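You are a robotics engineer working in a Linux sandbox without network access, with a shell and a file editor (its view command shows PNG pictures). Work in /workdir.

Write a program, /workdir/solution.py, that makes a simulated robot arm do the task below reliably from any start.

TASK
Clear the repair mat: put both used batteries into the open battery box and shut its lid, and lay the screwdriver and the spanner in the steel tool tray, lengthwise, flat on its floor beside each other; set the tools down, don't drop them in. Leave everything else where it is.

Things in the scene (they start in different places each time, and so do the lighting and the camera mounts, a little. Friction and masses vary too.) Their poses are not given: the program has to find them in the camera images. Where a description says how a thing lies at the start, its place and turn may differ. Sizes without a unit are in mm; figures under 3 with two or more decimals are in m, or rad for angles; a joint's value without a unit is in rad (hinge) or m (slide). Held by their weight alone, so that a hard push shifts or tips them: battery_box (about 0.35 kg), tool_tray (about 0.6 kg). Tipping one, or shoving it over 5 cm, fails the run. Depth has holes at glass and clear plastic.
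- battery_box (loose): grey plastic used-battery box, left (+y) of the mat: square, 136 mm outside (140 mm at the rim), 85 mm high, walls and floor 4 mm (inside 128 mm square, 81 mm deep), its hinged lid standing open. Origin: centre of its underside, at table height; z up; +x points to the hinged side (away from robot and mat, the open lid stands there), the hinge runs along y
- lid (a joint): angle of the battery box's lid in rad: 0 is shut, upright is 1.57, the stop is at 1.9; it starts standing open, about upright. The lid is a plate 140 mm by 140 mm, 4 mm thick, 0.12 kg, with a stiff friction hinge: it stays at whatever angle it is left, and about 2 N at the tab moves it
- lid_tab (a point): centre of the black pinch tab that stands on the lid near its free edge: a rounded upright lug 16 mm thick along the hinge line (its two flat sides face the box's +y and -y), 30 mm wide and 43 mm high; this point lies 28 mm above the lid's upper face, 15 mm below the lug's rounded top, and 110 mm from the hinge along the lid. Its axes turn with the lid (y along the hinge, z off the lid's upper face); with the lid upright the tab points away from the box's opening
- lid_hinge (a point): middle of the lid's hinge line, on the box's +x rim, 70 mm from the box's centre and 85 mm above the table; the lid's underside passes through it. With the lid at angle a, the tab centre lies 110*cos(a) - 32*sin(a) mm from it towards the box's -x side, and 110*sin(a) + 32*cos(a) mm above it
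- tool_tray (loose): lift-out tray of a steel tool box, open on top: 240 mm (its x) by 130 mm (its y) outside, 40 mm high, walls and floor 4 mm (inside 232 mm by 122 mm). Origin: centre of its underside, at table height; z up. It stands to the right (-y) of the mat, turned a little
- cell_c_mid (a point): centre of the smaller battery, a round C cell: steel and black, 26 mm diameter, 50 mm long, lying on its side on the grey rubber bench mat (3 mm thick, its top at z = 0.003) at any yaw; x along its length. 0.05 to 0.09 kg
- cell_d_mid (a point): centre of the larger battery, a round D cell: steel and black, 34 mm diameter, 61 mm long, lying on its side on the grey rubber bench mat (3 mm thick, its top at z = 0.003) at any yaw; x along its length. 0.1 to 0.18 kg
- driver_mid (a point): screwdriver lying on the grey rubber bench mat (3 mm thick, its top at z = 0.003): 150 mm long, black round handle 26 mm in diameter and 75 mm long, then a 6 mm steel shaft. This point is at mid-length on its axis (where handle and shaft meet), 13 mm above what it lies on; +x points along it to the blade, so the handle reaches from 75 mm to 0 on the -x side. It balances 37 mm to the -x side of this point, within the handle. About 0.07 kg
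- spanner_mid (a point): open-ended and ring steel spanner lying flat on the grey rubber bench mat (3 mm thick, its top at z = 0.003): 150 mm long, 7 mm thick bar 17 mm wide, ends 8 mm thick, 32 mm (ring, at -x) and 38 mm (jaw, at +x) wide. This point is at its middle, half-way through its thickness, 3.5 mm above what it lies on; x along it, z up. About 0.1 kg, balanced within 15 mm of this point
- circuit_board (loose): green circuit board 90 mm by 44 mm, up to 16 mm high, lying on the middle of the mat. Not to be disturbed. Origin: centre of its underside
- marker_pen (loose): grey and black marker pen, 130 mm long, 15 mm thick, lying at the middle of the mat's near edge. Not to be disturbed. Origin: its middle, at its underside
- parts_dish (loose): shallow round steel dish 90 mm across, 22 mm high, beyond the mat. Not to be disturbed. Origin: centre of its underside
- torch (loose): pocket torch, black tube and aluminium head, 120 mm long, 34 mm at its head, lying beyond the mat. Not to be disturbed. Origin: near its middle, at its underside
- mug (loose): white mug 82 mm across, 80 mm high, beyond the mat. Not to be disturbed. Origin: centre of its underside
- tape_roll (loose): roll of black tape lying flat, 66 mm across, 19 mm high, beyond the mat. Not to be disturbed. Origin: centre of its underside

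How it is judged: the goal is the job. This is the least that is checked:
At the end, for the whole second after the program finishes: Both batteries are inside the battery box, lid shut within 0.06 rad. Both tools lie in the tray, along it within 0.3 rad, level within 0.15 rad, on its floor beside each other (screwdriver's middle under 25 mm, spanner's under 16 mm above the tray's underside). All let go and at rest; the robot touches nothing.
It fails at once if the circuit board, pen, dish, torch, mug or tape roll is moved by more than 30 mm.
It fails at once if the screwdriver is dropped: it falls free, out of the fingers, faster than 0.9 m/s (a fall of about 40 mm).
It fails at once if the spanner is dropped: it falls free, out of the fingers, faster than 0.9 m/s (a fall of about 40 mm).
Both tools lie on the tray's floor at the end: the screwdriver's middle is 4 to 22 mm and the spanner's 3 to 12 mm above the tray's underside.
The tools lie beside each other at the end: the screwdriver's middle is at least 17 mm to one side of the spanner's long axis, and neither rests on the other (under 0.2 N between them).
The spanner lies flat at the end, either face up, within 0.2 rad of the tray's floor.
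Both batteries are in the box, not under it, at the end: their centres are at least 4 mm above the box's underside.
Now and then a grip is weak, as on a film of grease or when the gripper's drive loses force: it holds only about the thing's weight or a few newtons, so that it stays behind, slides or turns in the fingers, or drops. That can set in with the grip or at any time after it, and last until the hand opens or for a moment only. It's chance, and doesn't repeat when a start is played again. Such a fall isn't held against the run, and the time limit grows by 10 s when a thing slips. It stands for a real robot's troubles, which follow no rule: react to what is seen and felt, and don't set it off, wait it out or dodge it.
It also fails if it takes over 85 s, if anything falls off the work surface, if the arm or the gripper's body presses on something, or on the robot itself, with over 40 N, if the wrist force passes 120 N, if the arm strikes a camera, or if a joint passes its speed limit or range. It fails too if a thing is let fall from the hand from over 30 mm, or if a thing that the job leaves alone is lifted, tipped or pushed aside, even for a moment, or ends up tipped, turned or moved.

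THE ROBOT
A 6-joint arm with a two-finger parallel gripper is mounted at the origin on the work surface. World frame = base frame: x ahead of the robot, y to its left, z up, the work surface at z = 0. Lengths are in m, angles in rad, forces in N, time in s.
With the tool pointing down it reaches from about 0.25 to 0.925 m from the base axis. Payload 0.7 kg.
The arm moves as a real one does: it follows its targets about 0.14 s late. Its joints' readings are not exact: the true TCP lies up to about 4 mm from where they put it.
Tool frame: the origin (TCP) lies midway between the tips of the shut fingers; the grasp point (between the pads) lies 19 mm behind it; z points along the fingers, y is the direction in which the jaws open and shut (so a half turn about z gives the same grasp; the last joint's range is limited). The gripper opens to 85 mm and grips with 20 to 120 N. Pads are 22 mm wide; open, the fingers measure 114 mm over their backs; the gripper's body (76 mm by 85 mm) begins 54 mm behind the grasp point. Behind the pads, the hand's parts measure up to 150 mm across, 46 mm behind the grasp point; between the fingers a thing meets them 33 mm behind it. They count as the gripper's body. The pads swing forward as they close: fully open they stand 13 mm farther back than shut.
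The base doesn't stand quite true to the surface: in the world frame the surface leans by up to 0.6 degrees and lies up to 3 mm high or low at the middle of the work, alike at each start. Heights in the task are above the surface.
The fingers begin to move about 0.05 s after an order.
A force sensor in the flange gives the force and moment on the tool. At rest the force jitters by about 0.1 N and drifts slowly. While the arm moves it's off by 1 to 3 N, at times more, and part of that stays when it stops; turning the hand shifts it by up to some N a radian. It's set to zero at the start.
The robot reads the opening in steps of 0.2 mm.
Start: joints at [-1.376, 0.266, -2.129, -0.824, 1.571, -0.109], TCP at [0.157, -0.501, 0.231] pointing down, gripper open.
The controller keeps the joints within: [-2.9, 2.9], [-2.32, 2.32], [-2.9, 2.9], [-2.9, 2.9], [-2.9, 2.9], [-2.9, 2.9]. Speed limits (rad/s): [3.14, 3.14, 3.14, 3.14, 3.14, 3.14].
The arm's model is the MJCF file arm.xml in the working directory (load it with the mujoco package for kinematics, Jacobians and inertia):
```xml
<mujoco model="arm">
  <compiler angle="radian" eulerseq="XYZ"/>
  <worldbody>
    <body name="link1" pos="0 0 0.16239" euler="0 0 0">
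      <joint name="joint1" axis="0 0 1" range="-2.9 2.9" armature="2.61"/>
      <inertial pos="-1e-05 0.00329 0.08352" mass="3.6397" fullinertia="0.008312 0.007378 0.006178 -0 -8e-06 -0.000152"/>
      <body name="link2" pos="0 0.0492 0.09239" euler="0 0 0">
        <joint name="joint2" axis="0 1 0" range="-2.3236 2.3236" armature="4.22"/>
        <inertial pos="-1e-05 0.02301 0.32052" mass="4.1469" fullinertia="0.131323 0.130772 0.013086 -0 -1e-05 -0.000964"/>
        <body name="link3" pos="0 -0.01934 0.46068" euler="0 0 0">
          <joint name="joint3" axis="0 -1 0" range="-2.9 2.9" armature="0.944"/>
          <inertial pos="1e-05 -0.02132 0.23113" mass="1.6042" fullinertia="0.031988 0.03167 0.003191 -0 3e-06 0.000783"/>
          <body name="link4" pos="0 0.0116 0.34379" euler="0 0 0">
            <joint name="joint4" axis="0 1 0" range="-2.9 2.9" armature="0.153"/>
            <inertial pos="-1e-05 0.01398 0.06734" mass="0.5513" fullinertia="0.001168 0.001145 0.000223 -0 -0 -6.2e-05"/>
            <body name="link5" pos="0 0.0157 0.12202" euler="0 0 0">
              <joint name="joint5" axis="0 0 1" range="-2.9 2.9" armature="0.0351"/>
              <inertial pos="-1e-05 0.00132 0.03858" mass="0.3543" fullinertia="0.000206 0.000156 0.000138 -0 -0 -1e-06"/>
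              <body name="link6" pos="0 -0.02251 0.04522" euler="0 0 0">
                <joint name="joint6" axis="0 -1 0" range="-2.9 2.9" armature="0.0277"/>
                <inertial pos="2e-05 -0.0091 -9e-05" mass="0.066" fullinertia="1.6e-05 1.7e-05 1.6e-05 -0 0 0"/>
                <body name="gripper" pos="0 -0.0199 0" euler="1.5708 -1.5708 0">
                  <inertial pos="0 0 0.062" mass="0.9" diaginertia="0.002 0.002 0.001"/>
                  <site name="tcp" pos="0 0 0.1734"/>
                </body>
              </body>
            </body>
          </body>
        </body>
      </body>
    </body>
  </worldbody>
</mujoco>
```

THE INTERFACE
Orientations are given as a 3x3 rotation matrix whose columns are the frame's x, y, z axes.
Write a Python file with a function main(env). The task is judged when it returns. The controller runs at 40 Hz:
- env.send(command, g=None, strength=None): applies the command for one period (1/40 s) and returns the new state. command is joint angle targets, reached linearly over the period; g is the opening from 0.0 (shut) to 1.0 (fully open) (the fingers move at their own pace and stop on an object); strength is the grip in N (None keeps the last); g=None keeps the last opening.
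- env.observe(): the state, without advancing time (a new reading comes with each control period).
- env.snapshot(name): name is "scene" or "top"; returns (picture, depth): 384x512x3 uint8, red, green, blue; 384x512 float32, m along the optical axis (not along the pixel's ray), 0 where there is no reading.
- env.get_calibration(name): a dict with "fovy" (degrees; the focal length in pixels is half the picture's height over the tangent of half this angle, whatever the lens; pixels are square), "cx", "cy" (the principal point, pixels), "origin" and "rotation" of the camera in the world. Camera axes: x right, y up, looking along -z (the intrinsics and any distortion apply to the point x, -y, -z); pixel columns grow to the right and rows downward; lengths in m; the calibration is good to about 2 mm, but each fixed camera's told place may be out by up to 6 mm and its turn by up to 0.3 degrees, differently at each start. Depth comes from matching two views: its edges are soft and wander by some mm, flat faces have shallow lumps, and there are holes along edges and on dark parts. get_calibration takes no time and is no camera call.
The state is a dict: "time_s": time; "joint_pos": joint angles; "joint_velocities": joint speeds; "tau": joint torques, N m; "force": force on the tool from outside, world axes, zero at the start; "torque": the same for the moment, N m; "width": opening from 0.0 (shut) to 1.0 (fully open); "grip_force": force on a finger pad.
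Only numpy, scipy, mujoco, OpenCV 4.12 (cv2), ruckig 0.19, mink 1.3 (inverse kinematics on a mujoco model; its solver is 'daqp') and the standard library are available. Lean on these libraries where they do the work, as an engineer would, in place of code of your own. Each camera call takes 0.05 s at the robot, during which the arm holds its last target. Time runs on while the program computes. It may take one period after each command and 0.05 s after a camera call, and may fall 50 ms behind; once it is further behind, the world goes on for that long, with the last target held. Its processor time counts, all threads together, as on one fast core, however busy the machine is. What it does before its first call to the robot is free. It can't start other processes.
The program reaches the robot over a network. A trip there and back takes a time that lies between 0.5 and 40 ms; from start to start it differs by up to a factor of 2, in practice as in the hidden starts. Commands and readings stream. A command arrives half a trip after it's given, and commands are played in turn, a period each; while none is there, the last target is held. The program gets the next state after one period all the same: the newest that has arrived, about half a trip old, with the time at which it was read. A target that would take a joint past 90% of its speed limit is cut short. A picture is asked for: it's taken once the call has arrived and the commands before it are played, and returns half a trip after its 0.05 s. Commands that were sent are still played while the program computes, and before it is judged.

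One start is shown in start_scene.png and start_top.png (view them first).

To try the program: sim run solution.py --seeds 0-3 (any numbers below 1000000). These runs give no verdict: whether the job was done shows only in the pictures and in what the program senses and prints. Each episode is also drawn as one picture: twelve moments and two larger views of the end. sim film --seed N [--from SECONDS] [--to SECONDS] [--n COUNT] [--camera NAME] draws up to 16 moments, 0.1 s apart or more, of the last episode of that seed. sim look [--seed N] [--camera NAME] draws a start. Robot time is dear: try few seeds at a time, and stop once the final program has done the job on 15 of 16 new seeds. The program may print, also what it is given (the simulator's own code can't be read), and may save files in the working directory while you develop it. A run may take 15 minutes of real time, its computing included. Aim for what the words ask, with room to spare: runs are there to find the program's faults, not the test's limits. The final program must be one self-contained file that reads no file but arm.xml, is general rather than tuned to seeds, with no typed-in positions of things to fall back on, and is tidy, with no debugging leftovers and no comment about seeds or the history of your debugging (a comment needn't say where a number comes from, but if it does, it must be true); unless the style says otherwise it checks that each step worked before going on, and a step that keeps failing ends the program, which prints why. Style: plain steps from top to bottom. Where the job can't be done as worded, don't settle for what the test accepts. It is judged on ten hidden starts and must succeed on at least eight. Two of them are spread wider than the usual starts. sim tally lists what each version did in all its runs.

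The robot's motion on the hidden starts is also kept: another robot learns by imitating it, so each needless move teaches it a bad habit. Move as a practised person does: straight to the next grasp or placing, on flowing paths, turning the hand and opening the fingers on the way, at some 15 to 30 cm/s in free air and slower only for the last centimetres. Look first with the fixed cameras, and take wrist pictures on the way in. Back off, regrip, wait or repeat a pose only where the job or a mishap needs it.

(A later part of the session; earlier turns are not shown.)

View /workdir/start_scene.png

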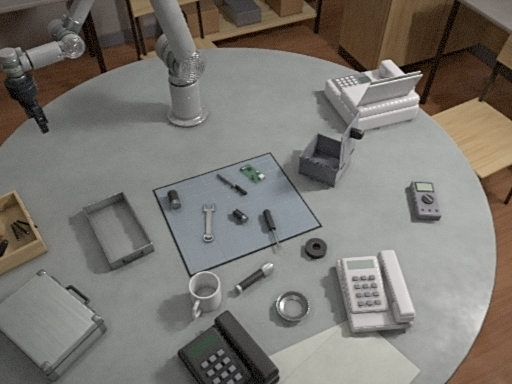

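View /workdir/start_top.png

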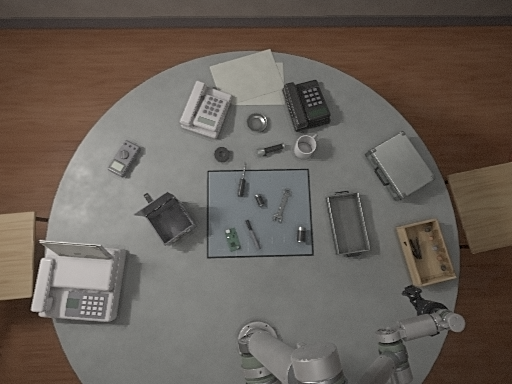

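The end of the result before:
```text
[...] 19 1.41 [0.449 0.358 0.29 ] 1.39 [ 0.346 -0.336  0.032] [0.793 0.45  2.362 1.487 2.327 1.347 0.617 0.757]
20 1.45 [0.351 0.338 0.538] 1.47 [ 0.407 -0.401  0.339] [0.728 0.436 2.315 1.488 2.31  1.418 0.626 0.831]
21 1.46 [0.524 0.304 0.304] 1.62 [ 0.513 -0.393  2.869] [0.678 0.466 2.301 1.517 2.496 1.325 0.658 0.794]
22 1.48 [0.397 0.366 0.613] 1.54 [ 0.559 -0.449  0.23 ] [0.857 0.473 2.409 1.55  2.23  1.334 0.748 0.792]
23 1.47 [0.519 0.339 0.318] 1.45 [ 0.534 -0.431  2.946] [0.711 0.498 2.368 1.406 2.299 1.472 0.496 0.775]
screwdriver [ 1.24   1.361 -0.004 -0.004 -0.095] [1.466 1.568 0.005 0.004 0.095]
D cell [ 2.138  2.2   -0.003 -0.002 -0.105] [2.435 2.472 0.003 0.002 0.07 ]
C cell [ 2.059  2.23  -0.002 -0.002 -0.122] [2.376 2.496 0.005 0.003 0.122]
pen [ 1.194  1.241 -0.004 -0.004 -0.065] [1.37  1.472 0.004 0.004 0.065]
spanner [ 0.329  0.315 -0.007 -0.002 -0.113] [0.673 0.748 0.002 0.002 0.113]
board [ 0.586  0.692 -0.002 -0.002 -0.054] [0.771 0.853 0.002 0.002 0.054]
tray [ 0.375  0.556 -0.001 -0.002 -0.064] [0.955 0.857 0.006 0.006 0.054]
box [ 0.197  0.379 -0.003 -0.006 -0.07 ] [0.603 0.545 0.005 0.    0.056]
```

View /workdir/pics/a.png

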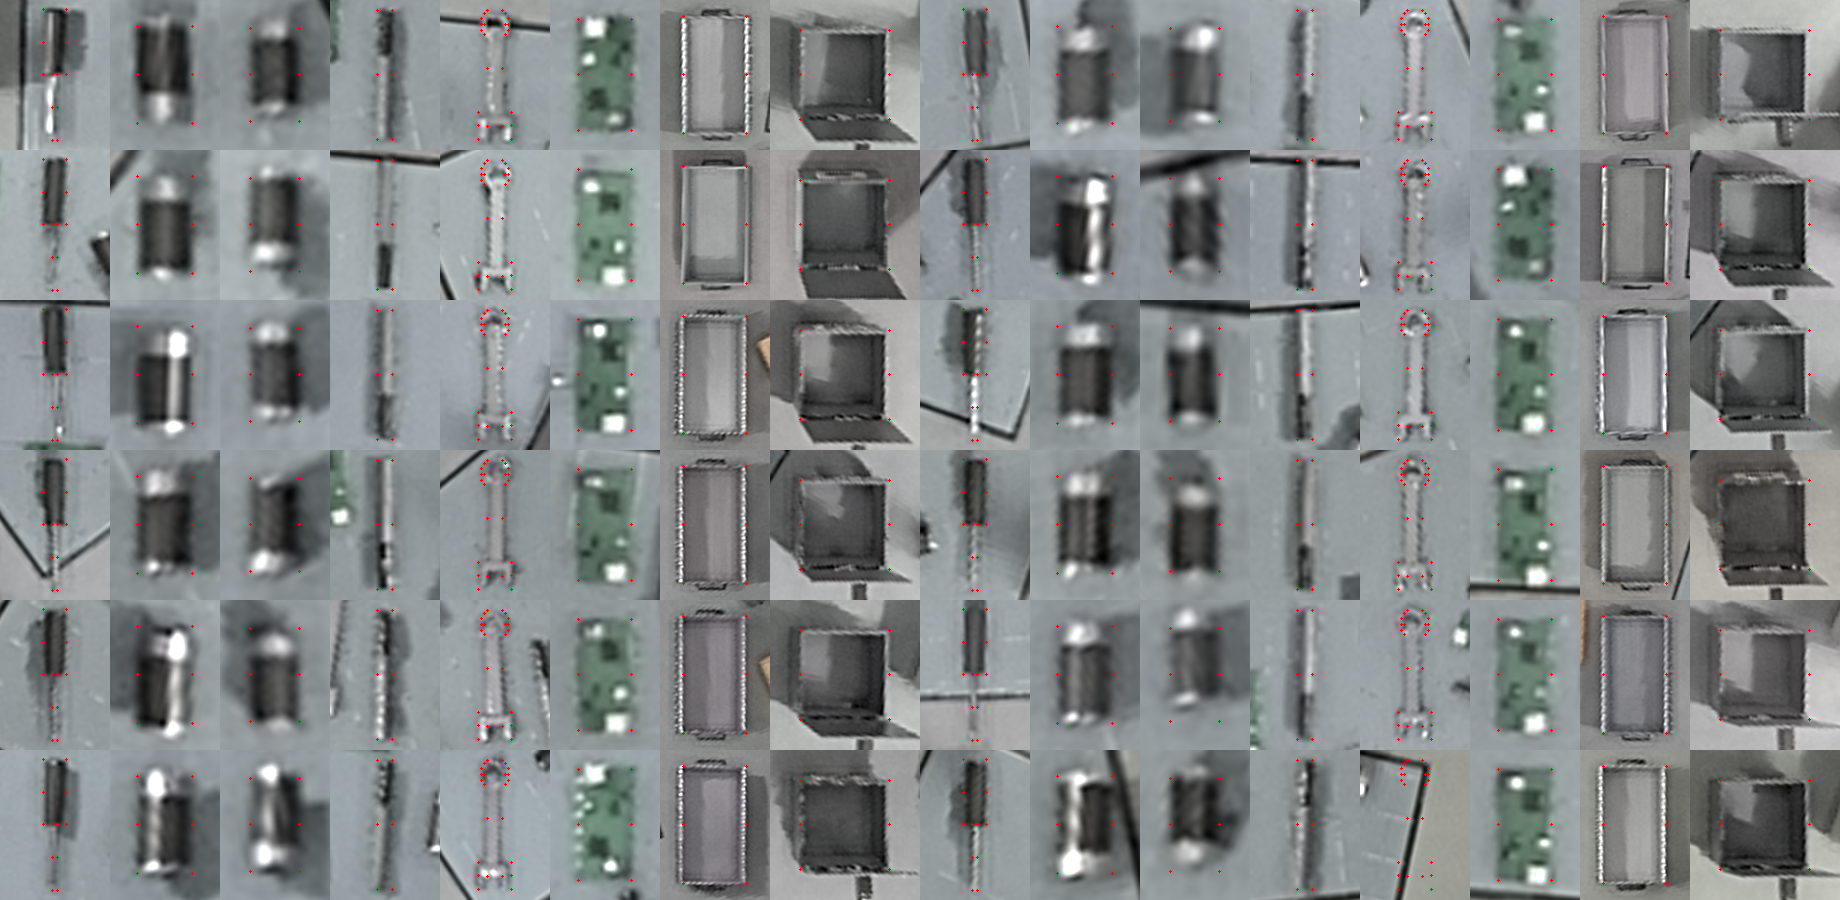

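```bash
cd /workdir; python - <<'E'
s=open('dev/b_see.py').read()
s=s.replace('''        self.cloud = np.concatenate(clouds)
''','''        self.cloud = np.concatenate([p[~other.sees_through(p)] for p, other in zip(clouds, self.cameras[::-1])])
''')
s=s.replace('''        height, edge = self.height(grid) - self.floor(grid), self.edges(grid, z, step)
''','''        height = np.minimum(self.height(grid) - self.floor(grid), shape.parts[0][3] + 0.008)
        edge = self.edges(grid, z, step)
''')
s=s.replace('''        return np.r_[places[i, j]''','''        if allowed: MG.append((name,scores.max(),scores[:,np.linalg.norm(places-places[i,j],axis=-1)>.04].max(),scores[(k+len(yaws)//2)%len(yaws)].max()))
        return np.r_[places[i, j]''')+'MG=[]\n'
open('dev/b_see.py','w').write(s)
s=open('dev/a_cam.py').read()
s=s.replace('''

def fit_table''','''
    def sees_through(self, points):
        """Which points hang in air that this camera sees empty, as those of a soft depth edge do."""
        nearest = cv2.erode(np.float32(self.depth * self.depth_scale), np.ones((3, 3)))
        u, v = np.clip(np.rint(self.project(points)).astype(int), 0, [511, 383]).T
        return (self.origin - points) @ self.rotation[:, 2] < nearest[v, u] - 0.012


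def fit_table''')
open('dev/a_cam.py','w').write(s)
E
cat >> dev/t3.py <<'E'
for n in SHAPES:
    a=np.array([d[1:] for d in MG if d[0]==n]); print(n,a.min(0),a.max(0),(a[:,:1]-a).min(0))
cv2.imwrite('pics/c.png',cv2.resize(np.uint8(np.median(rows,0)),None,fx=2.1,fy=2.1,interpolation=cv2.INTER_CUBIC))
E
OMP_NUM_THREADS=1 python dev/t3.py | tail -16
```

View /workdir/pics/c.png

View /workdir/pics/b.png

```text
screwdriver [ 1.24   1.361 -0.004 -0.003 -0.095] [1.463 1.568 0.005 0.004 0.095]
D cell [ 2.136  2.206 -0.003 -0.002 -0.105] [2.435 2.473 0.003 0.002 0.07 ]
C cell [ 2.059  2.23  -0.002 -0.002 -0.122] [2.376 2.496 0.005 0.003 0.122]
pen [ 1.194  1.241 -0.004 -0.004 -0.065] [1.37  1.472 0.004 0.004 0.065]
spanner [ 0.446  0.496 -0.007 -0.002 -0.113] [0.672 0.748 0.002 0.002 0.113]
board [ 0.586  0.692 -0.002 -0.002 -0.054] [0.771 0.853 0.002 0.002 0.054]
tray [ 0.422  0.571 -0.002 -0.002 -0.064] [1.021 0.889 0.006 0.006 0.054]
box [ 0.471  0.447 -0.003 -0.006 -0.07 ] [0.819 0.613 0.003 0.002 0.056]
screwdriver [1.24  1.048 0.972] [1.463 1.229 1.229] [0.    0.091 0.114]
D cell [2.136 1.64  0.98 ] [2.435 1.904 1.86 ] [0.    0.256 0.411]
C cell [2.059 1.142 0.939] [2.376 1.538 1.415] [0.    0.628 0.758]
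pen [1.194 0.798 0.472] [1.37  1.156 0.792] [0.    0.102 0.434]
spanner [0.446 0.296 0.376] [0.672 0.382 0.532] [0.    0.094 0.008]
board [0.586 0.34  0.256] [0.771 0.483 0.441] [0.    0.133 0.201]
tray [0.422 0.217 0.023] [1.021 0.62  0.325] [0.    0.148 0.282]
box [0.471 0.184 0.096] [0.819 0.28  0.197] [0.    0.225 0.301]
```

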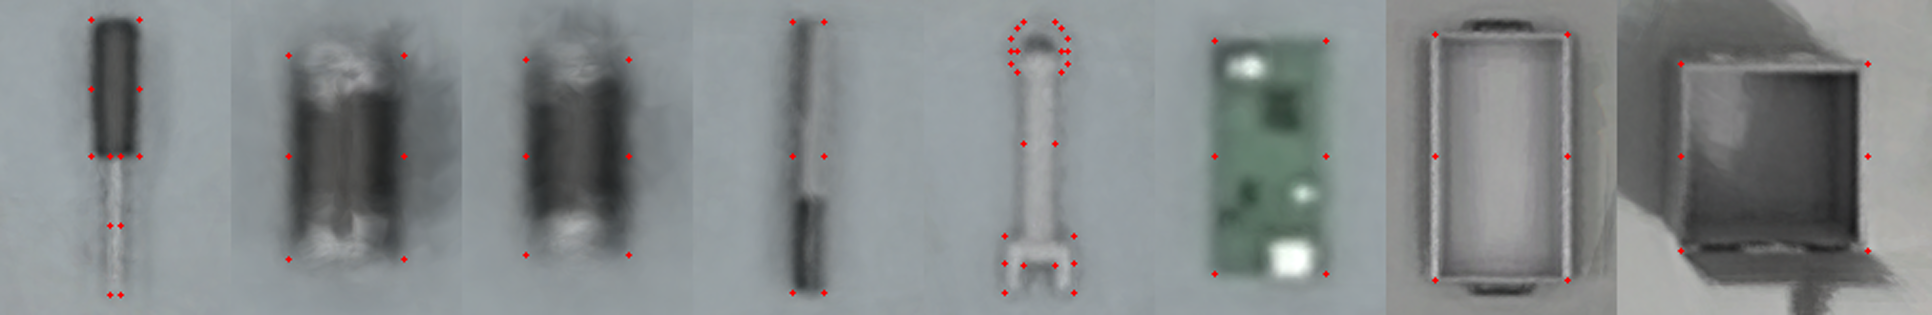

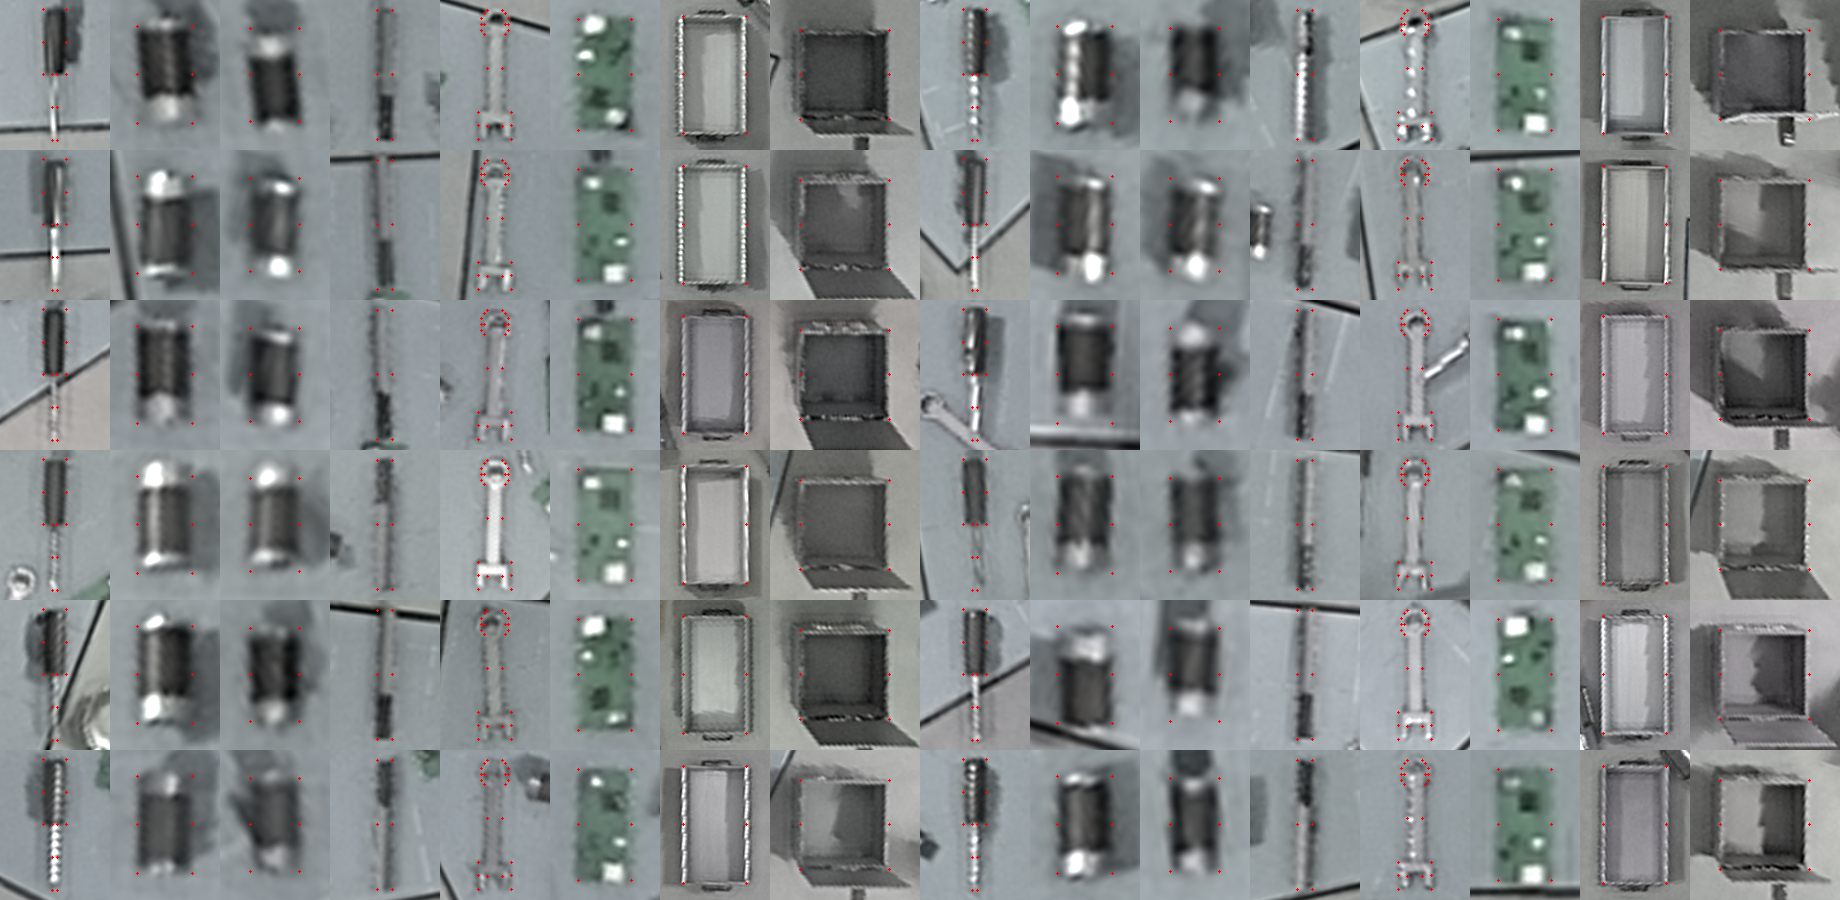

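```bash
cd /workdir; cat > dev/c_hand.py <<'E'

# ---------------------------------------------------------------- the hand's shape

# A hand pose is an array of the TCP's place, the hand's yaw, its roll about its own x, and its opening.
X, Y, Z, YAW, ROLL, OPENING = range(6)


def hand_rotation(hand):
    c, s, cr, sr = np.cos(hand[YAW]), np.sin(hand[YAW]), np.cos(hand[ROLL]), np.sin(hand[ROLL])
    return np.array([[c, -s, 0], [s, c, 0], [0, 0, 1]]) @ [[1, 0, 0], [0, -cr, sr], [0, -sr, -cr]]


def setback(opening):
    """How far behind the TCP the fingertips stand at this opening."""
    return 0.0572 - np.sqrt(0.0575 ** 2 - (opening / 2 - 0.0057) ** 2)


def clearance(hand, points):
    """The least distance between the hand and some points."""
    x, y, up = ((hand[:3] - points) @ hand_rotation(hand)).T
    x, y = np.abs(x), np.abs(y)
    pad, tip = hand[OPENING] / 2, setback(hand[OPENING])
    # The links, seen along x, with places as y + i up: (from, to, radius, half width).
    root, heel = pad + 0.0075 + 1j * (tip + 0.0445), pad + 0.0255 + 1j * (tip + 0.051)
    bend, knuckle = 0.036 + 0.77 * pad + 1j * (tip + 0.062), 0.058 + 0.12 * pad + 1j * (0.088 + 0.5 * pad)
    links = [(pad + 0.005 + 1j * (tip + 0.003), root, 0.005, 0.011),
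             (root - 0.025j, root, 0.0075, 0.0135), (root, heel, 0.0065, 0.0135),
             (heel, bend, 0.0065, 0.0135), (bend, knuckle, 0.0065, 0.0135), (root, 0.013 + 0.102j, 0.006, 0.0195)]
    side, radial = y + 1j * up, np.hypot(x, y)
    gaps = [(radial - 0.043, np.abs(up - 0.13) - 0.043), (radial - 0.032, np.abs(up - 0.215) - 0.045)]
    for a, b, radius, half in links:
        nearest = a + (b - a) * np.clip(((side - a) / (b - a)).real, 0, 1)
        gaps.append((np.abs(side - nearest) - radius, x - half))
    u, v = np.swapaxes(gaps, 0, 1)
    return np.where((u > 0) & (v > 0), np.hypot(u, v), np.maximum(u, v)).min(initial=1.0)


def wall_points(half, heights):
    """Points on the inner and the outer faces of a container's four walls, in its own frame."""
    rings = []
    for a, b in (half, half - WALL):
        rings += [lattice(np.arange(-a, a, 0.004), [-b, b], heights), lattice([-a, a], np.arange(-b, b, 0.004), heights)]
    return np.concatenate([ring.reshape(-1, 3) for ring in rings])


def on_lid(angle, points):
    """Points given as (along the lid from the hinge, y, off its underside), in the box's frame."""
    c, s = np.cos(angle), np.sin(angle)
    return np.asarray(points) @ [[-c, 0, s], [0, 1, 0], [s, 0, c]] + [HINGE_X, 0, BOX_RIM]


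def box_points(lid):
    """Points on the box, its lid and the tab, in the box's frame."""
    plate = lattice(np.linspace(0.02, LID_LENGTH, 9), np.linspace(-0.07, 0.07, 15), [0])
    tab = lattice([0.095, 0.125], [0], [0.02, 0.047])
    return np.r_[wall_points(np.full(2, BOX_HALF), [0.03, 0.06, BOX_RIM]),
                 on_lid(lid, plate.reshape(-1, 3)), on_lid(lid, tab.reshape(-1, 3))]
E
cat > dev/t4.py <<'E'
exec(open('dev/a_cam.py').read()+open('dev/c_hand.py').read())
np.set_printoptions(precision=1,suppress=True,linewidth=200)
# yaw -45deg: tool x along (1,-1); roll>0 -> fingers point toward (+,+)
print(hand_rotation([0,0,0,-np.pi/4,.4,0])[:,2])
for roll in (0,.1,.3,.4,.5):
  for w,z in ((.033,.009),(.041,.011)):
    z=max(z,.006+(w/2+.008)*np.sin(roll))
    def f(v,lid,d=False):
        P=box_points(lid); a=np.array([v[0],v[1],z,-np.pi/4,roll,w]); b=np.array([v[2],v[3],.11,-np.pi/4,roll,w])
        c=np.array([clearance(a+(b-a)*t,P) for t in np.linspace(0,1,9)])
        return c*1000 if d else np.log(np.exp(-c/.002).sum())
    r=minimize(lambda v:f(v/1000,1.33),[roll*80,roll*80,-20,1],method='Nelder-Mead',options=dict(initial_simplex=np.array([roll*80,roll*80,-20,1])+np.r_[np.zeros((1,4)),8*np.eye(4)]))
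    print(roll,w,round(z,3),r.x,f(r.x/1000,1.33,1),[round(f(r.x/1000,l,1).min().item(),1) for l in (1.2,1.26,1.55)])
E
python dev/t4.py
```

```text
[ 0.3  0.3 -0.9]
0 0.033 0.009 [ -3.7   3.7 -32.6   7.1] [ 8.2  7.7  8.3  8.5 12.  11.8 12.4 15.7 16.9] [-8.7, -1.0, 7.7]
0 0.041 0.011 [ -2.9   3.8 -31.8  15.2] [ 7.4  7.   7.4  7.4 11.  10.5 10.8 14.  15.3] [-9.5, -2.0, 7.0]
0.1 0.033 0.009 [  6.4   5.7 -27.9   4. ] [ 9.2 10.4 10.2 12.3 13.1 14.  14.9 16.  17.2] [-5.2, 2.8, 10.1]
0.1 0.041 0.011 [  5.5   4.7 -26.    4.1] [ 8.5  9.1  9.1 10.9 12.5 12.8 13.2 13.8 14.6] [-5.6, 2.5, 9.0]
0.3 0.033 0.013 [ 19.4  20.4 -18.8   6.4] [ 8.8  9.1 10.4 11.6 13.4 15.6 17.8 19.6 20.9] [1.5, 5.9, 8.8]
0.3 0.041 0.014 [ 19.   20.7 -16.1   2.8] [ 8.1  9.   9.8 10.7 12.1 13.8 14.8 16.5 18.3] [0.2, 4.9, 8.1]
0.4 0.033 0.016 [26.2 28.1 -9.6  1.1] [ 8.   8.  10.3 12.1 12.6 13.9 16.2 17.4 19.4] [-0.2, 4.2, 8.0]
0.4 0.041 0.017 [25.  26.5 -7.1  2.5] [ 7.8  7.9  9.8 11.9 11.9 12.6 14.2 15.  16.8] [-0.9, 3.4, 7.8]
0.5 0.033 0.018 [32.4 33.1  0.  -1.9] [ 7.6  8.4  8.9 11.4 13.  13.1 14.7 15.7 17.4] [-1.0, 4.3, 7.6]
0.5 0.041 0.02 [32.1 32.2 -0.4 -0.7] [ 7.4  7.5  9.1 11.1 12.9 13.4 14.7 15.8 17.4] [-0.1, 4.2, 7.4]
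```

```bash
cd /workdir; cat > dev/d_arm.py <<'E'


# ---------------------------------------------------------------- the arm

PERIOD = 1 / 40
FAST, NEAR, CREEP = 0.28, 0.11, 0.014             # m/s: free air, last centimetres, feeling for contact
TURN_RATE = 1.5
FULL_OPENING, GRIP_STRENGTH = 0.085, 50
TCP_ERROR = np.array([-0.001, 0.001, 0.002])      # the true TCP's offset from where the joints put it
MODEL = mujoco.MjModel.from_xml_path("arm.xml")


class Mishap(Exception):
    """Something went wrong that a new look and a new try may mend."""


def at_height(hand, z):
    return np.r_[hand[:Z], z, hand[YAW:]]


class Arm:
    def __init__(self, env, scene):
        self.env, self.data = env, mujoco.MjData(MODEL)
        self.level, self.origin = scene.level, scene.origin - TCP_ERROR
        self.state = env.observe()
        self.joints = np.array(self.state["joint_pos"])
        self.forces = [self.state["force"]] * 12
        self.gripping, self.held_width = False, None
        rotation = self.level.T @ self.forward(self.joints)[1]
        self.hand = np.r_[self.tcp(), np.arctan2(rotation[1, 0], rotation[0, 0]), 0, self.width()]

    def forward(self, joints):
        self.data.qpos[:] = joints
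        mujoco.mj_kinematics(MODEL, self.data)
        return self.data.site_xpos[0], self.data.site_xmat[0].reshape(3, 3)

    def inverse(self, hand):
        place, rotation = self.level @ hand[:3] + self.origin, self.level @ hand_rotation(hand)
        joints, jacobian = self.joints.copy(), np.zeros((6, 6))
        for _ in range(20):
            now, turned = self.forward(joints)
            error = np.r_[place - now, Rotation.from_matrix(rotation @ turned.T).as_rotvec()]
            if np.abs(error).max() < 1e-5 and np.all(np.abs(joints) < MODEL.jnt_range[:, 1] - 0.02):
                return joints
            mujoco.mj_comPos(MODEL, self.data)
            mujoco.mj_jacSite(MODEL, self.data, jacobian[:3], jacobian[3:], 0)
            joints += np.linalg.solve(jacobian, error)
        raise Failure(f"the arm cannot reach {np.round(hand[:4], 3)}")

    def tcp(self):
        """Where the TCP is now; self.hand is where it has been told to go."""
        return self.level.T @ (self.forward(self.state["joint_pos"])[0] - self.origin)

    def width(self):
        return self.state["width"] * FULL_OPENING

    def jolt(self):
        """The change in force over the last moments, which leaves out the sensor's slow drift."""
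        return self.forces[-1] - np.median(self.forces[:6], axis=0)

    def send(self, hand):
        self.joints, self.hand = self.inverse(hand), np.array(hand)
        self.state = self.env.send(self.joints, 0.0 if self.gripping else hand[OPENING] / FULL_OPENING, GRIP_STRENGTH)
        self.forces = self.forces[1:] + [self.state["force"]]

    def hold(self, seconds):
        for _ in range(round(seconds / PERIOD)):
            self.send(self.hand)

    def move(self, legs, until=None):
        """Flow through legs of (hand pose, speed).  Returns True if until() ended the move early."""
        poses = np.array([self.hand] + [pose for pose, _ in legs])
        steps = np.diff(poses, axis=0)
        spans = np.maximum(np.linalg.norm(steps[:, :3], axis=1) / [speed for _, speed in legs],
                           np.hypot(steps[:, YAW], steps[:, ROLL]) / TURN_RATE)
        times = np.r_[0, np.cumsum(spans + 1e-6)]
        window = np.hanning(17) / 8
        ticks = PERIOD * np.arange(-14, times[-1] / PERIOD + 16)
        path = np.transpose([np.convolve(np.interp(ticks, times, axis), window, "valid") for axis in poses.T])
        for hand in path:
            step = hand - self.hand
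            self.send(hand)
            if until and until():
                return True
            if self.held_width and self.width() < 0.6 * self.held_width:
                self.held_width = None
                for share in np.linspace(0.9, 0, 8):
                    self.send(self.hand + share * step)
                raise Mishap("it slipped out of the fingers")
            if np.linalg.norm(self.jolt()) > 15 and self.jolt() @ step[:3] < 0 and step[Z] <= 0:
                self.send(np.r_[self.tcp() + [0, 0, 0.002], self.hand[YAW:]])
                raise Mishap("the hand ran into something")
        return False

    def lower(self, legs, hand, margin):
        """Flow through legs, then feel for a surface from margin above hand on.  Returns the TCP's height there."""
        legs = legs + [(at_height(hand, hand[Z] + margin), NEAR), (at_height(hand, hand[Z] - 0.012), CREEP)]
        if not self.move(legs, until=lambda: self.jolt()[Z] > 3.5 and np.allclose(self.hand[:2], hand[:2], atol=1e-4)):
            raise Mishap("no surface was felt")
        return self.tcp()[Z]

    def grip(self, thickness):
        self.gripping = True
        self.hold(0.15)
        for _ in range(15):
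            before = self.width()
            self.hold(0.05)
            if before - self.width() < 0.0005:
                break
        if abs(self.width() - thickness) > 0.005:
            raise Mishap(f"the fingers closed to {self.width() * 1000:.0f} mm")
        self.held_width = self.width()

    def release(self, hand):
        self.gripping, self.held_width = False, None
        self.send(hand)
        self.hold(0.15)
E
cat > dev/e_job.py <<'E'


# ---------------------------------------------------------------- planning

# Where along a thing to grip it, how thick it is there, and the fingertips' height over what it lies on.
GRASPS = {"spanner": (0.0, 0.017, 0.0015), "screwdriver": (-0.037, 0.026, 0.004),
          "C cell": (0.0, 0.026, 0.004), "D cell": (0.0, 0.034, 0.006)}
TOOLS, CELLS = ("spanner", "screwdriver"), ("C cell", "D cell")
LET_GO = 0.008                                    # how far the fingers open to let go
CRUISE = 0.105


def obstacles(scene, name, xy):
    """Points near xy on everything but the named thing."""
    points = [from_frame(scene.poses["tray"], wall_points(TRAY_HALF, [0.015, 0.03, TRAY_RIM])),
              from_frame(scene.poses["box"], box_points(scene.lid)), scene.clutter]
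    for other in set(scene.poses) - {name, "tray", "box"}:
        points.append(SHAPES[other].points(scene.poses[other], scene.floor(scene.poses[other][:2])))
    points = np.concatenate(points)
    return points[np.linalg.norm(points[:, :2] - xy, axis=1) < 0.11]


def plan_grasp(scene, name):
    """The grasp with the most room for the fingers: the hand pose, and that room."""
    pose, (balance, thickness, tip_height) = scene.poses[name], GRASPS[name]
    centre = from_frame(pose, [balance, 0])
    points, z = obstacles(scene, name, centre), scene.floor(centre) + tip_height
    options = []
    for shift in (0, 0.007, -0.007, 0.014, -0.014):
        for left, right in ((9, 9), (6, 6), (4, 9), (9, 4), (4, 4), (2.5, 7), (7, 2.5), (2.5, 2.5)):
            hand = np.r_[from_frame(pose, [balance + shift, (left - right) / 2000, z]), pose[2], 0,
                         thickness + (left + right) / 1000]
            room = min(clearance(hand, points), left / 1000, right / 1000)
            if room >= 0.006:
                return hand, room
            options.append((room - 0.1 * abs(shift), hand, room))
    return max(options, key=lambda option: option[0])[1:]


def tray_places(scene, name, grasp):
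    """Ways to lay a tool along the tray, on a side that is free: (entry pose, final pose) pairs."""
    tray, (balance, thickness, tip_height) = scene.poses["tray"], GRASPS[name]
    along = to_frame(scene.poses[name], grasp[:2])[0] - balance / 3
    others = [to_frame(tray, pose[:2])[1] for other, pose in scene.poses.items()
              if other not in (name, "tray") and scene.inside("tray", pose[:2])]
    side = -np.sign(others[0] if others else to_frame(tray, scene.mat[:2])[1])
    aside = side * (0.0355 - thickness / 2)
    places = [np.r_[from_frame(tray, [along * np.cos(turn), aside, FLOOR + tip_height]), tray[2] + turn, 0,
                    thickness + LET_GO] for turn in (0, np.pi)]
    return [(at_height(place, TRAY_RIM + 0.035), place) for place in places]


def box_places(scene, name, corner):
    """Ways to lay a cell on the box's floor: (entry pose, final pose) pairs.

    The hand only fits with its jaws along a diagonal.  It leans to put the first cell into a corner
    on the hinged side (corner: which one, once taken), and puts the second beside it.
    """
    box, (_, thickness, tip_height) = scene.poses["box"], GRASPS[name]
    opening, overhang = thickness + LET_GO, LID_LENGTH * max(np.cos(scene.lid), 0)
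    roll, x, y, entry_x = (0, -0.004, 0.002, -0.005) if corner else (0.5, 0.032, 0.032, 0.015)
    z = FLOOR + max(tip_height, 0.002 + (opening / 2 + 0.008) * np.sin(roll))
    ways = []
    for side in [corner] if corner else (1, -1):
        for turn in (0, np.pi):
            attitude = [box[2] - side * np.pi / 4 + turn, side * roll * np.cos(turn), opening]
            ways.append((np.r_[from_frame(box, [entry_x - 0.7 * overhang, side * 0.005, BOX_RIM + 0.025]), attitude],
                         np.r_[from_frame(box, [x, side * y, z]), attitude]))
    return ways


def turned(hand, angle):
    return hand + [0, 0, 0, angle, 0, 0]


def wrist_allows(hand):
    return abs(np.arctan2(hand[Y], hand[X]) - hand[YAW]) < 2.55


def least_turning(start, grasp, ways):
    """Of all equivalent grasps and ways to place, those that turn the hand least."""
    options = []
    for half_turns in range(-4, 5):
        pick = turned(grasp, half_turns * np.pi)
        for way in ways:
            for turns in range(-3, 4):
                entry, place = turned(np.array(way), (half_turns + 2 * turns) * np.pi)
                if wrist_allows(pick) and wrist_allows(place):
                    options.append(((pick[YAW] - start[YAW]) ** 2 + (place[YAW] - pick[YAW]) ** 2, pick, entry, place))
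    return min(options, key=lambda option: option[0])[1:]


def route(scene, start, goal):
    """Legs of an arch from one raised hand pose to another, bent round the open lid where needed."""
    box = scene.poses["box"]
    points = from_frame(box, box_points(scene.lid))
    points = points[points[:, 2] >= BOX_RIM]
    wanted = min(0.025, clearance(start, points) - 0.002, clearance(goal, points) - 0.002)
    bends = [from_frame(box, [x, -0.12]) for x in (-0.02, -0.05, -0.09, -0.14)]
    options = []
    for bend in [(start[:2] + goal[:2]) / 2] + bends:
        track = np.array([start[:2], bend, goal[:2]])
        run = np.r_[0, np.cumsum(np.linalg.norm(np.diff(track, axis=0), axis=1) + 1e-6)]
        share = (1 - np.cos(np.linspace(0, np.pi, 25))) / 2
        poses = start + np.outer(share, goal - start)
        poses[:, :2] = np.transpose([np.interp(share * run[-1], run, axis) for axis in track.T])
        top = max(start[Z], goal[Z])
        top = max(top, min(top + 0.15 * run[-1], max(CRUISE, top + 0.015)))
        rise = np.minimum(np.minimum(share, 1 - share) * max(run[-1] / 0.08, 2), 1)
        poses[:, Z] += (top - poses[:, Z]) * np.sqrt(rise * (2 - rise))
        options.append((min(clearance(pose, points) for pose in poses[1:-1]), poses))
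        if options[-1][0] >= wanted:
            break
    return [(pose, FAST) for pose in max(options, key=lambda option: option[0])[1]]


def above(scene, name, hand):
    """The pose over a grasp from which the hand can move sideways."""
    return at_height(hand, np.clip(obstacles(scene, name, hand[:2])[:, 2].max(initial=0) + 0.025, 0.07, 0.11))


# ---------------------------------------------------------------- steps

def pick(arm, scene, name, grasp):
    """Go to a thing and grip it.  The flat spanner needs the fingertips to feel for the surface first."""
    _, thickness, tip_height = GRASPS[name]
    legs = route(scene, arm.way_out, above(scene, name, grasp)) + [(at_height(grasp, grasp[Z] + 0.035), FAST)]
    if name == "spanner":
        touch = at_height(grasp, grasp[Z] - tip_height - setback(grasp[OPENING]))
        error = arm.lower(legs, touch, 0.0035) - touch[Z]
        if error > 0.006:
            raise Mishap("a finger landed on something")
        arm.origin = arm.origin + [0, 0, error]
        arm.send(at_height(grasp, grasp[Z] + 0.003))
        arm.hold(0.05)
        arm.send(grasp)
    else:
        arm.move(legs + [(grasp, NEAR)])
    arm.grip(thickness)


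def transfer(arm, scene, name):
    """Take a thing to its container and set it down there."""
    grasp = plan_grasp(scene, name)[0]
    ways = tray_places(scene, name, grasp) if name in TOOLS else box_places(scene, name, scene.corner)
    local = to_frame(scene.poses[name], grasp[:2])[0]
    grasp, entry, place = least_turning(arm.hand, grasp, ways)
    pick(arm, scene, name, grasp)
    legs = [(at_height(grasp, grasp[Z] + 0.015), NEAR)] + route(scene, above(scene, name, grasp), entry)
    legs.append((entry + 0.4 * (place - entry), 0.18))
    if name in TOOLS:
        height = arm.lower(legs, place, 0.003)
        arm.release(at_height(place, height + 0.002))
    else:
        arm.move(legs + [(at_height(place, place[Z] + 0.001), NEAR)])
        arm.hold(0.1)
        arm.release(arm.hand)
        scene.corner = np.sign(to_frame(scene.poses["box"], place[:2])[1])
    yaw = scene.poses[name][2] + place[YAW] - grasp[YAW]
    scene.poses[name] = np.r_[from_frame(np.r_[place[:2], yaw], [-local, 0]), yaw]
    arm.way_out = entry


def shut_lid(arm, scene):
    """Push the lid over with the fingertips, one on each side of the tab, until it meets the rim."""
    box = scene.poses["box"]
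    yaws = [yaw for yaw in box[2] + np.pi * np.arange(-2, 3) if wrist_allows([*box[:2], 0, yaw])]
    attitude = [min(yaws, key=lambda yaw: abs(yaw - arm.hand[YAW])), 0, 0.042]

    def pushing(angle):
        edge = on_lid(angle, [0.12, 0, WALL]) + [0.011, 0, -setback(attitude[2])]
        return np.r_[from_frame(box, edge), attitude]

    behind, shut = pushing(scene.lid + 0.18), pushing(0)
    over = BOX_RIM + max(LID_LENGTH * np.sin(scene.lid), 0.11 * np.sin(scene.lid) + 0.047 * np.cos(scene.lid)) + 0.025
    front = np.r_[arm.way_out[:2], over, attitude]
    legs = [(arm.way_out, FAST), (front, FAST), (at_height((front + behind) / 2, over + 0.012), FAST),
            (at_height(behind, over), FAST), (behind, 0.18)]
    legs += [(pushing(angle), 0.13) for angle in np.linspace(scene.lid + 0.1, 0.04, 20)]
    legs.append((at_height(shut, shut[Z] - 0.012), CREEP))
    arm.move(legs, until=lambda: arm.hand[Z] < shut[Z] + 0.01 and arm.hand[YAW] == shut[YAW] and arm.jolt()[Z] > 5
             or np.linalg.norm(arm.hand[:4] - shut[:4]) < 0.015 and arm.jolt()[Z] > 5)
    gap = arm.tcp()[Z] - shut[Z]
    print('lid gap', gap)
    arm.send(at_height(shut, arm.tcp()[Z] + 0.003))
    arm.way_out = at_height(shut, shut[Z] + 0.07)
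    arm.move([(arm.way_out, FAST)])


def main(env):
    scene = Scene(env)
    scene.survey()
    scene.corner = 0
    p = scene.cloud[(scene.cloud[:, 2] > 0.015) & (scene.cloud[:, 2] < 0.15)]
    scene.clutter = p[(scene.floor(p[:, :2]) == 0) & ~scene.inside("tray", p[:, :2], 0.02) & ~scene.inside("box", p[:, :2], 0.03)]
    arm = Arm(env, scene)
    arm.way_out = arm.hand
    todo = list(GRASPS)
    while todo:
        name = next((n for n in todo if plan_grasp(scene, n)[1] > 0.005), todo[0])
        transfer(arm, scene, name)
        todo.remove(name)
    shut_lid(arm, scene)
E
cat > dev/hooks.py <<'E'

# ---- development hooks
import pickle as _pk, traceback as _tb
np.set_printoptions(precision=4,suppress=True,linewidth=200)
_L=[];_P=[];_G={}
def _wrap(owner,name,after):
    f=owner[name] if isinstance(owner,dict) else getattr(owner,name)
    def g(*a,**k):
        r=f(*a,**k); after(r,*a); return r
    owner.__setitem__(name,g) if isinstance(owner,dict) else setattr(owner,name,g)
def _t(): return '%.1f'%_G['env'].observe()['time_s']
_wrap(Arm,'send',lambda r,s,h:_L.append(np.r_[s.state['time_s'],h,s.tcp(),s.state['force'],s.state['torque'],s.width(),s.state['grip_force'],s.joints]))
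_wrap(Arm,'__init__',lambda r,s,e,sc:_G.update(arm=s,scene=sc,first={k:v.copy() for k,v in sc.poses.items()},lid=sc.lid))
_wrap(Arm,'lower',lambda r,s,l,h,*a:print(_t(),'touch %.1f'%((r-h[2])*1000),end='; '))
_wrap(Arm,'grip',lambda r,s,t:print(_t(),'grip %.1f %.0fN dz %.1f'%(s.width()*1000,s.state['grip_force'],1000*(s.tcp()[2]-s.hand[2])),end='; '))
_wrap(globals(),'transfer',lambda r,a,s,n,*k:print(_t(),n,'done'))
_main=main
class _E:
    def __init__(s,e): s.e=e
    def __getattr__(s,n): return getattr(s.e,n)
    def snapshot(s,n):
        r=s.e.snapshot(n); _P.append((n,r)); return r
def main(env):
    _G['env']=env; st=env.observe()
    try: _main(_E(env))
    except Exception: print(_tb.format_exc()[-400:])
    try:
        sc=_G['scene']; exp=dict(sc.poses)
        sc.look(); tr=sc.poses['tray']
        for n in ('tray','box'):
            p,s=sc.locate(n,exp[n][:2]-.02,exp[n][:2]+.02)[:2]; print(n,'moved',np.round((p-_G['first'][n])[:2]*1000),end=' ')
        print('lid %.2f -> %.2f'%(_G['lid'],sc.lid_angle(sc.poses['box'])[0]))
        for n in TOOLS[::-1]:
            p,s=sc.locate(n,tr[:2]-.08,tr[:2]+.08)[:2]; sc.poses[n]=p
            print(n,'in tray',np.round(to_frame(tr,p[:2])*1000),'yaw %.2f score %.2f'%(wrap(p[2]-tr[2],np.pi),s),'off',np.round((p-exp[n])[:2]*1000,1))
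    except Exception: print(_tb.format_exc()[-400:])
    d={n:[r for m,r in _P if m==n] for n in ('top','scene')}; d.update({n+'_cal':env.get_calibration(n) for n in ('top','scene')}); d.update(st=st,log=np.array(_L))
    key='%.6f'%d['top_cal']['origin'][0]; print('KEY',key); _pk.dump(d,open('/workdir/data/k%s.pkl'%key,'wb'))
E
cat > dev/run.sh <<'E'
cd /workdir
[ -f dev/a_cam.py ] && cat dev/a_cam.py dev/b_see.py dev/c_hand.py dev/d_arm.py dev/e_job.py > solution.py
cat solution.py dev/hooks.py $2 > dev/dbg.py
sim run dev/dbg.py --seeds $1 > /tmp/out
awk '/^seed [0-9]+:/{s=$2; gsub(":","",s)} /KEY/{system("mv data/k"$NF".pkl data/sr"s".pkl")}' /tmp/out
grep -v -E "KEY|printed:" /tmp/out | sed 's/(forces smoothed.*limit)//'
E
time bash dev/run.sh 0-1
```

```text
seed 0: ran (24.43 s, 1.82 s of it while the program computed)
  peaks : {'wrist_N': 24.42, 'joint_speed': 0.33}
    6.4 touch 0.2; 6.8 grip 15.0 52N dz -1.0; 10.1 touch -0.9; 10.2 spanner done
    13.8 grip 22.9 50N dz 1.5; 17.1 touch 1.6; 17.2 screwdriver done
    19.4 grip 24.1 50N dz 1.7; /workdir/dev/dbg.py", line 783, in g
        r=f(*a,**k); after(r,*a); return r
      File "/workdir/dev/dbg.py", line 726, in transfer
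        arm.move(legs + [(at_height(place, place[Z] + 0.001), NEAR)])
        ~~~~~~~~^^^^^^^^^^^^^^^^^^^^^^^^^^^^^^^^^^^^^^^^^^^^^^^^^^^^^
      File "/workdir/dev/dbg.py", line 546, in move
        raise Mishap("the hand ran into something")
    program.Mishap: the hand ran into something
    
                                            ~~~~~~~~~~~~~~~~~~~~~~~~~~~~~~~~~~~~~~~~~~~~~~~~~~~~~~~~~~~~^^
        return umr_maximum(a, axis, None, out, keepdims, initial, where)
    ValueError: zero-size array to reduction operation maximum which has no identity
    
seed 1: ran (21.9 s, 1.7 s of it while the program computed)
  peaks : {'wrist_N': 33.16, 'joint_speed': 0.4}
    6.0 touch -0.1; 6.4 grip 15.0 50N dz -0.9; 9.8 touch -0.2; 10.0 spanner done
    13.6 grip 23.2 49N dz 1.0; 16.0 touch 1.5; 16.2 screwdriver done
    19.5 grip 24.1 51N dz 1.1; kdir/dev/dbg.py", line 783, in g
        r=f(*a,**k); after(r,*a); return r
      File "/workdir/dev/dbg.py", line 726, in transfer
        arm.move(legs + [(at_height(place, place[Z] + 0.001), NEAR)])
        ~~~~~~~~^^^^^^^^^^^^^^^^^^^^^^^^^^^^^^^^^^^^^^^^^^^^^^^^^^^^^
      File "/workdir/dev/dbg.py", line 543, in move
        raise Mishap("it slipped out of the fingers")
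    program.Mishap: it slipped out of the fingers
    
                                            ~~~~~~~~~~~~~~~~~~~~~~~~~~~~~~~~~~~~~~~~~~~~~~~~~~~~~~~~~~~~^^
        return umr_maximum(a, axis, None, out, keepdims, initial, where)
    ValueError: zero-size array to reduction operation maximum which has no identity
    
seed 0 drawn, picture: /workdir/pics/film_29_0.png
seed 1 drawn, picture: /workdir/pics/film_29_1.png
2 run

real	0m31.184s
user	0m0.039s
sys	0m0.011s
```

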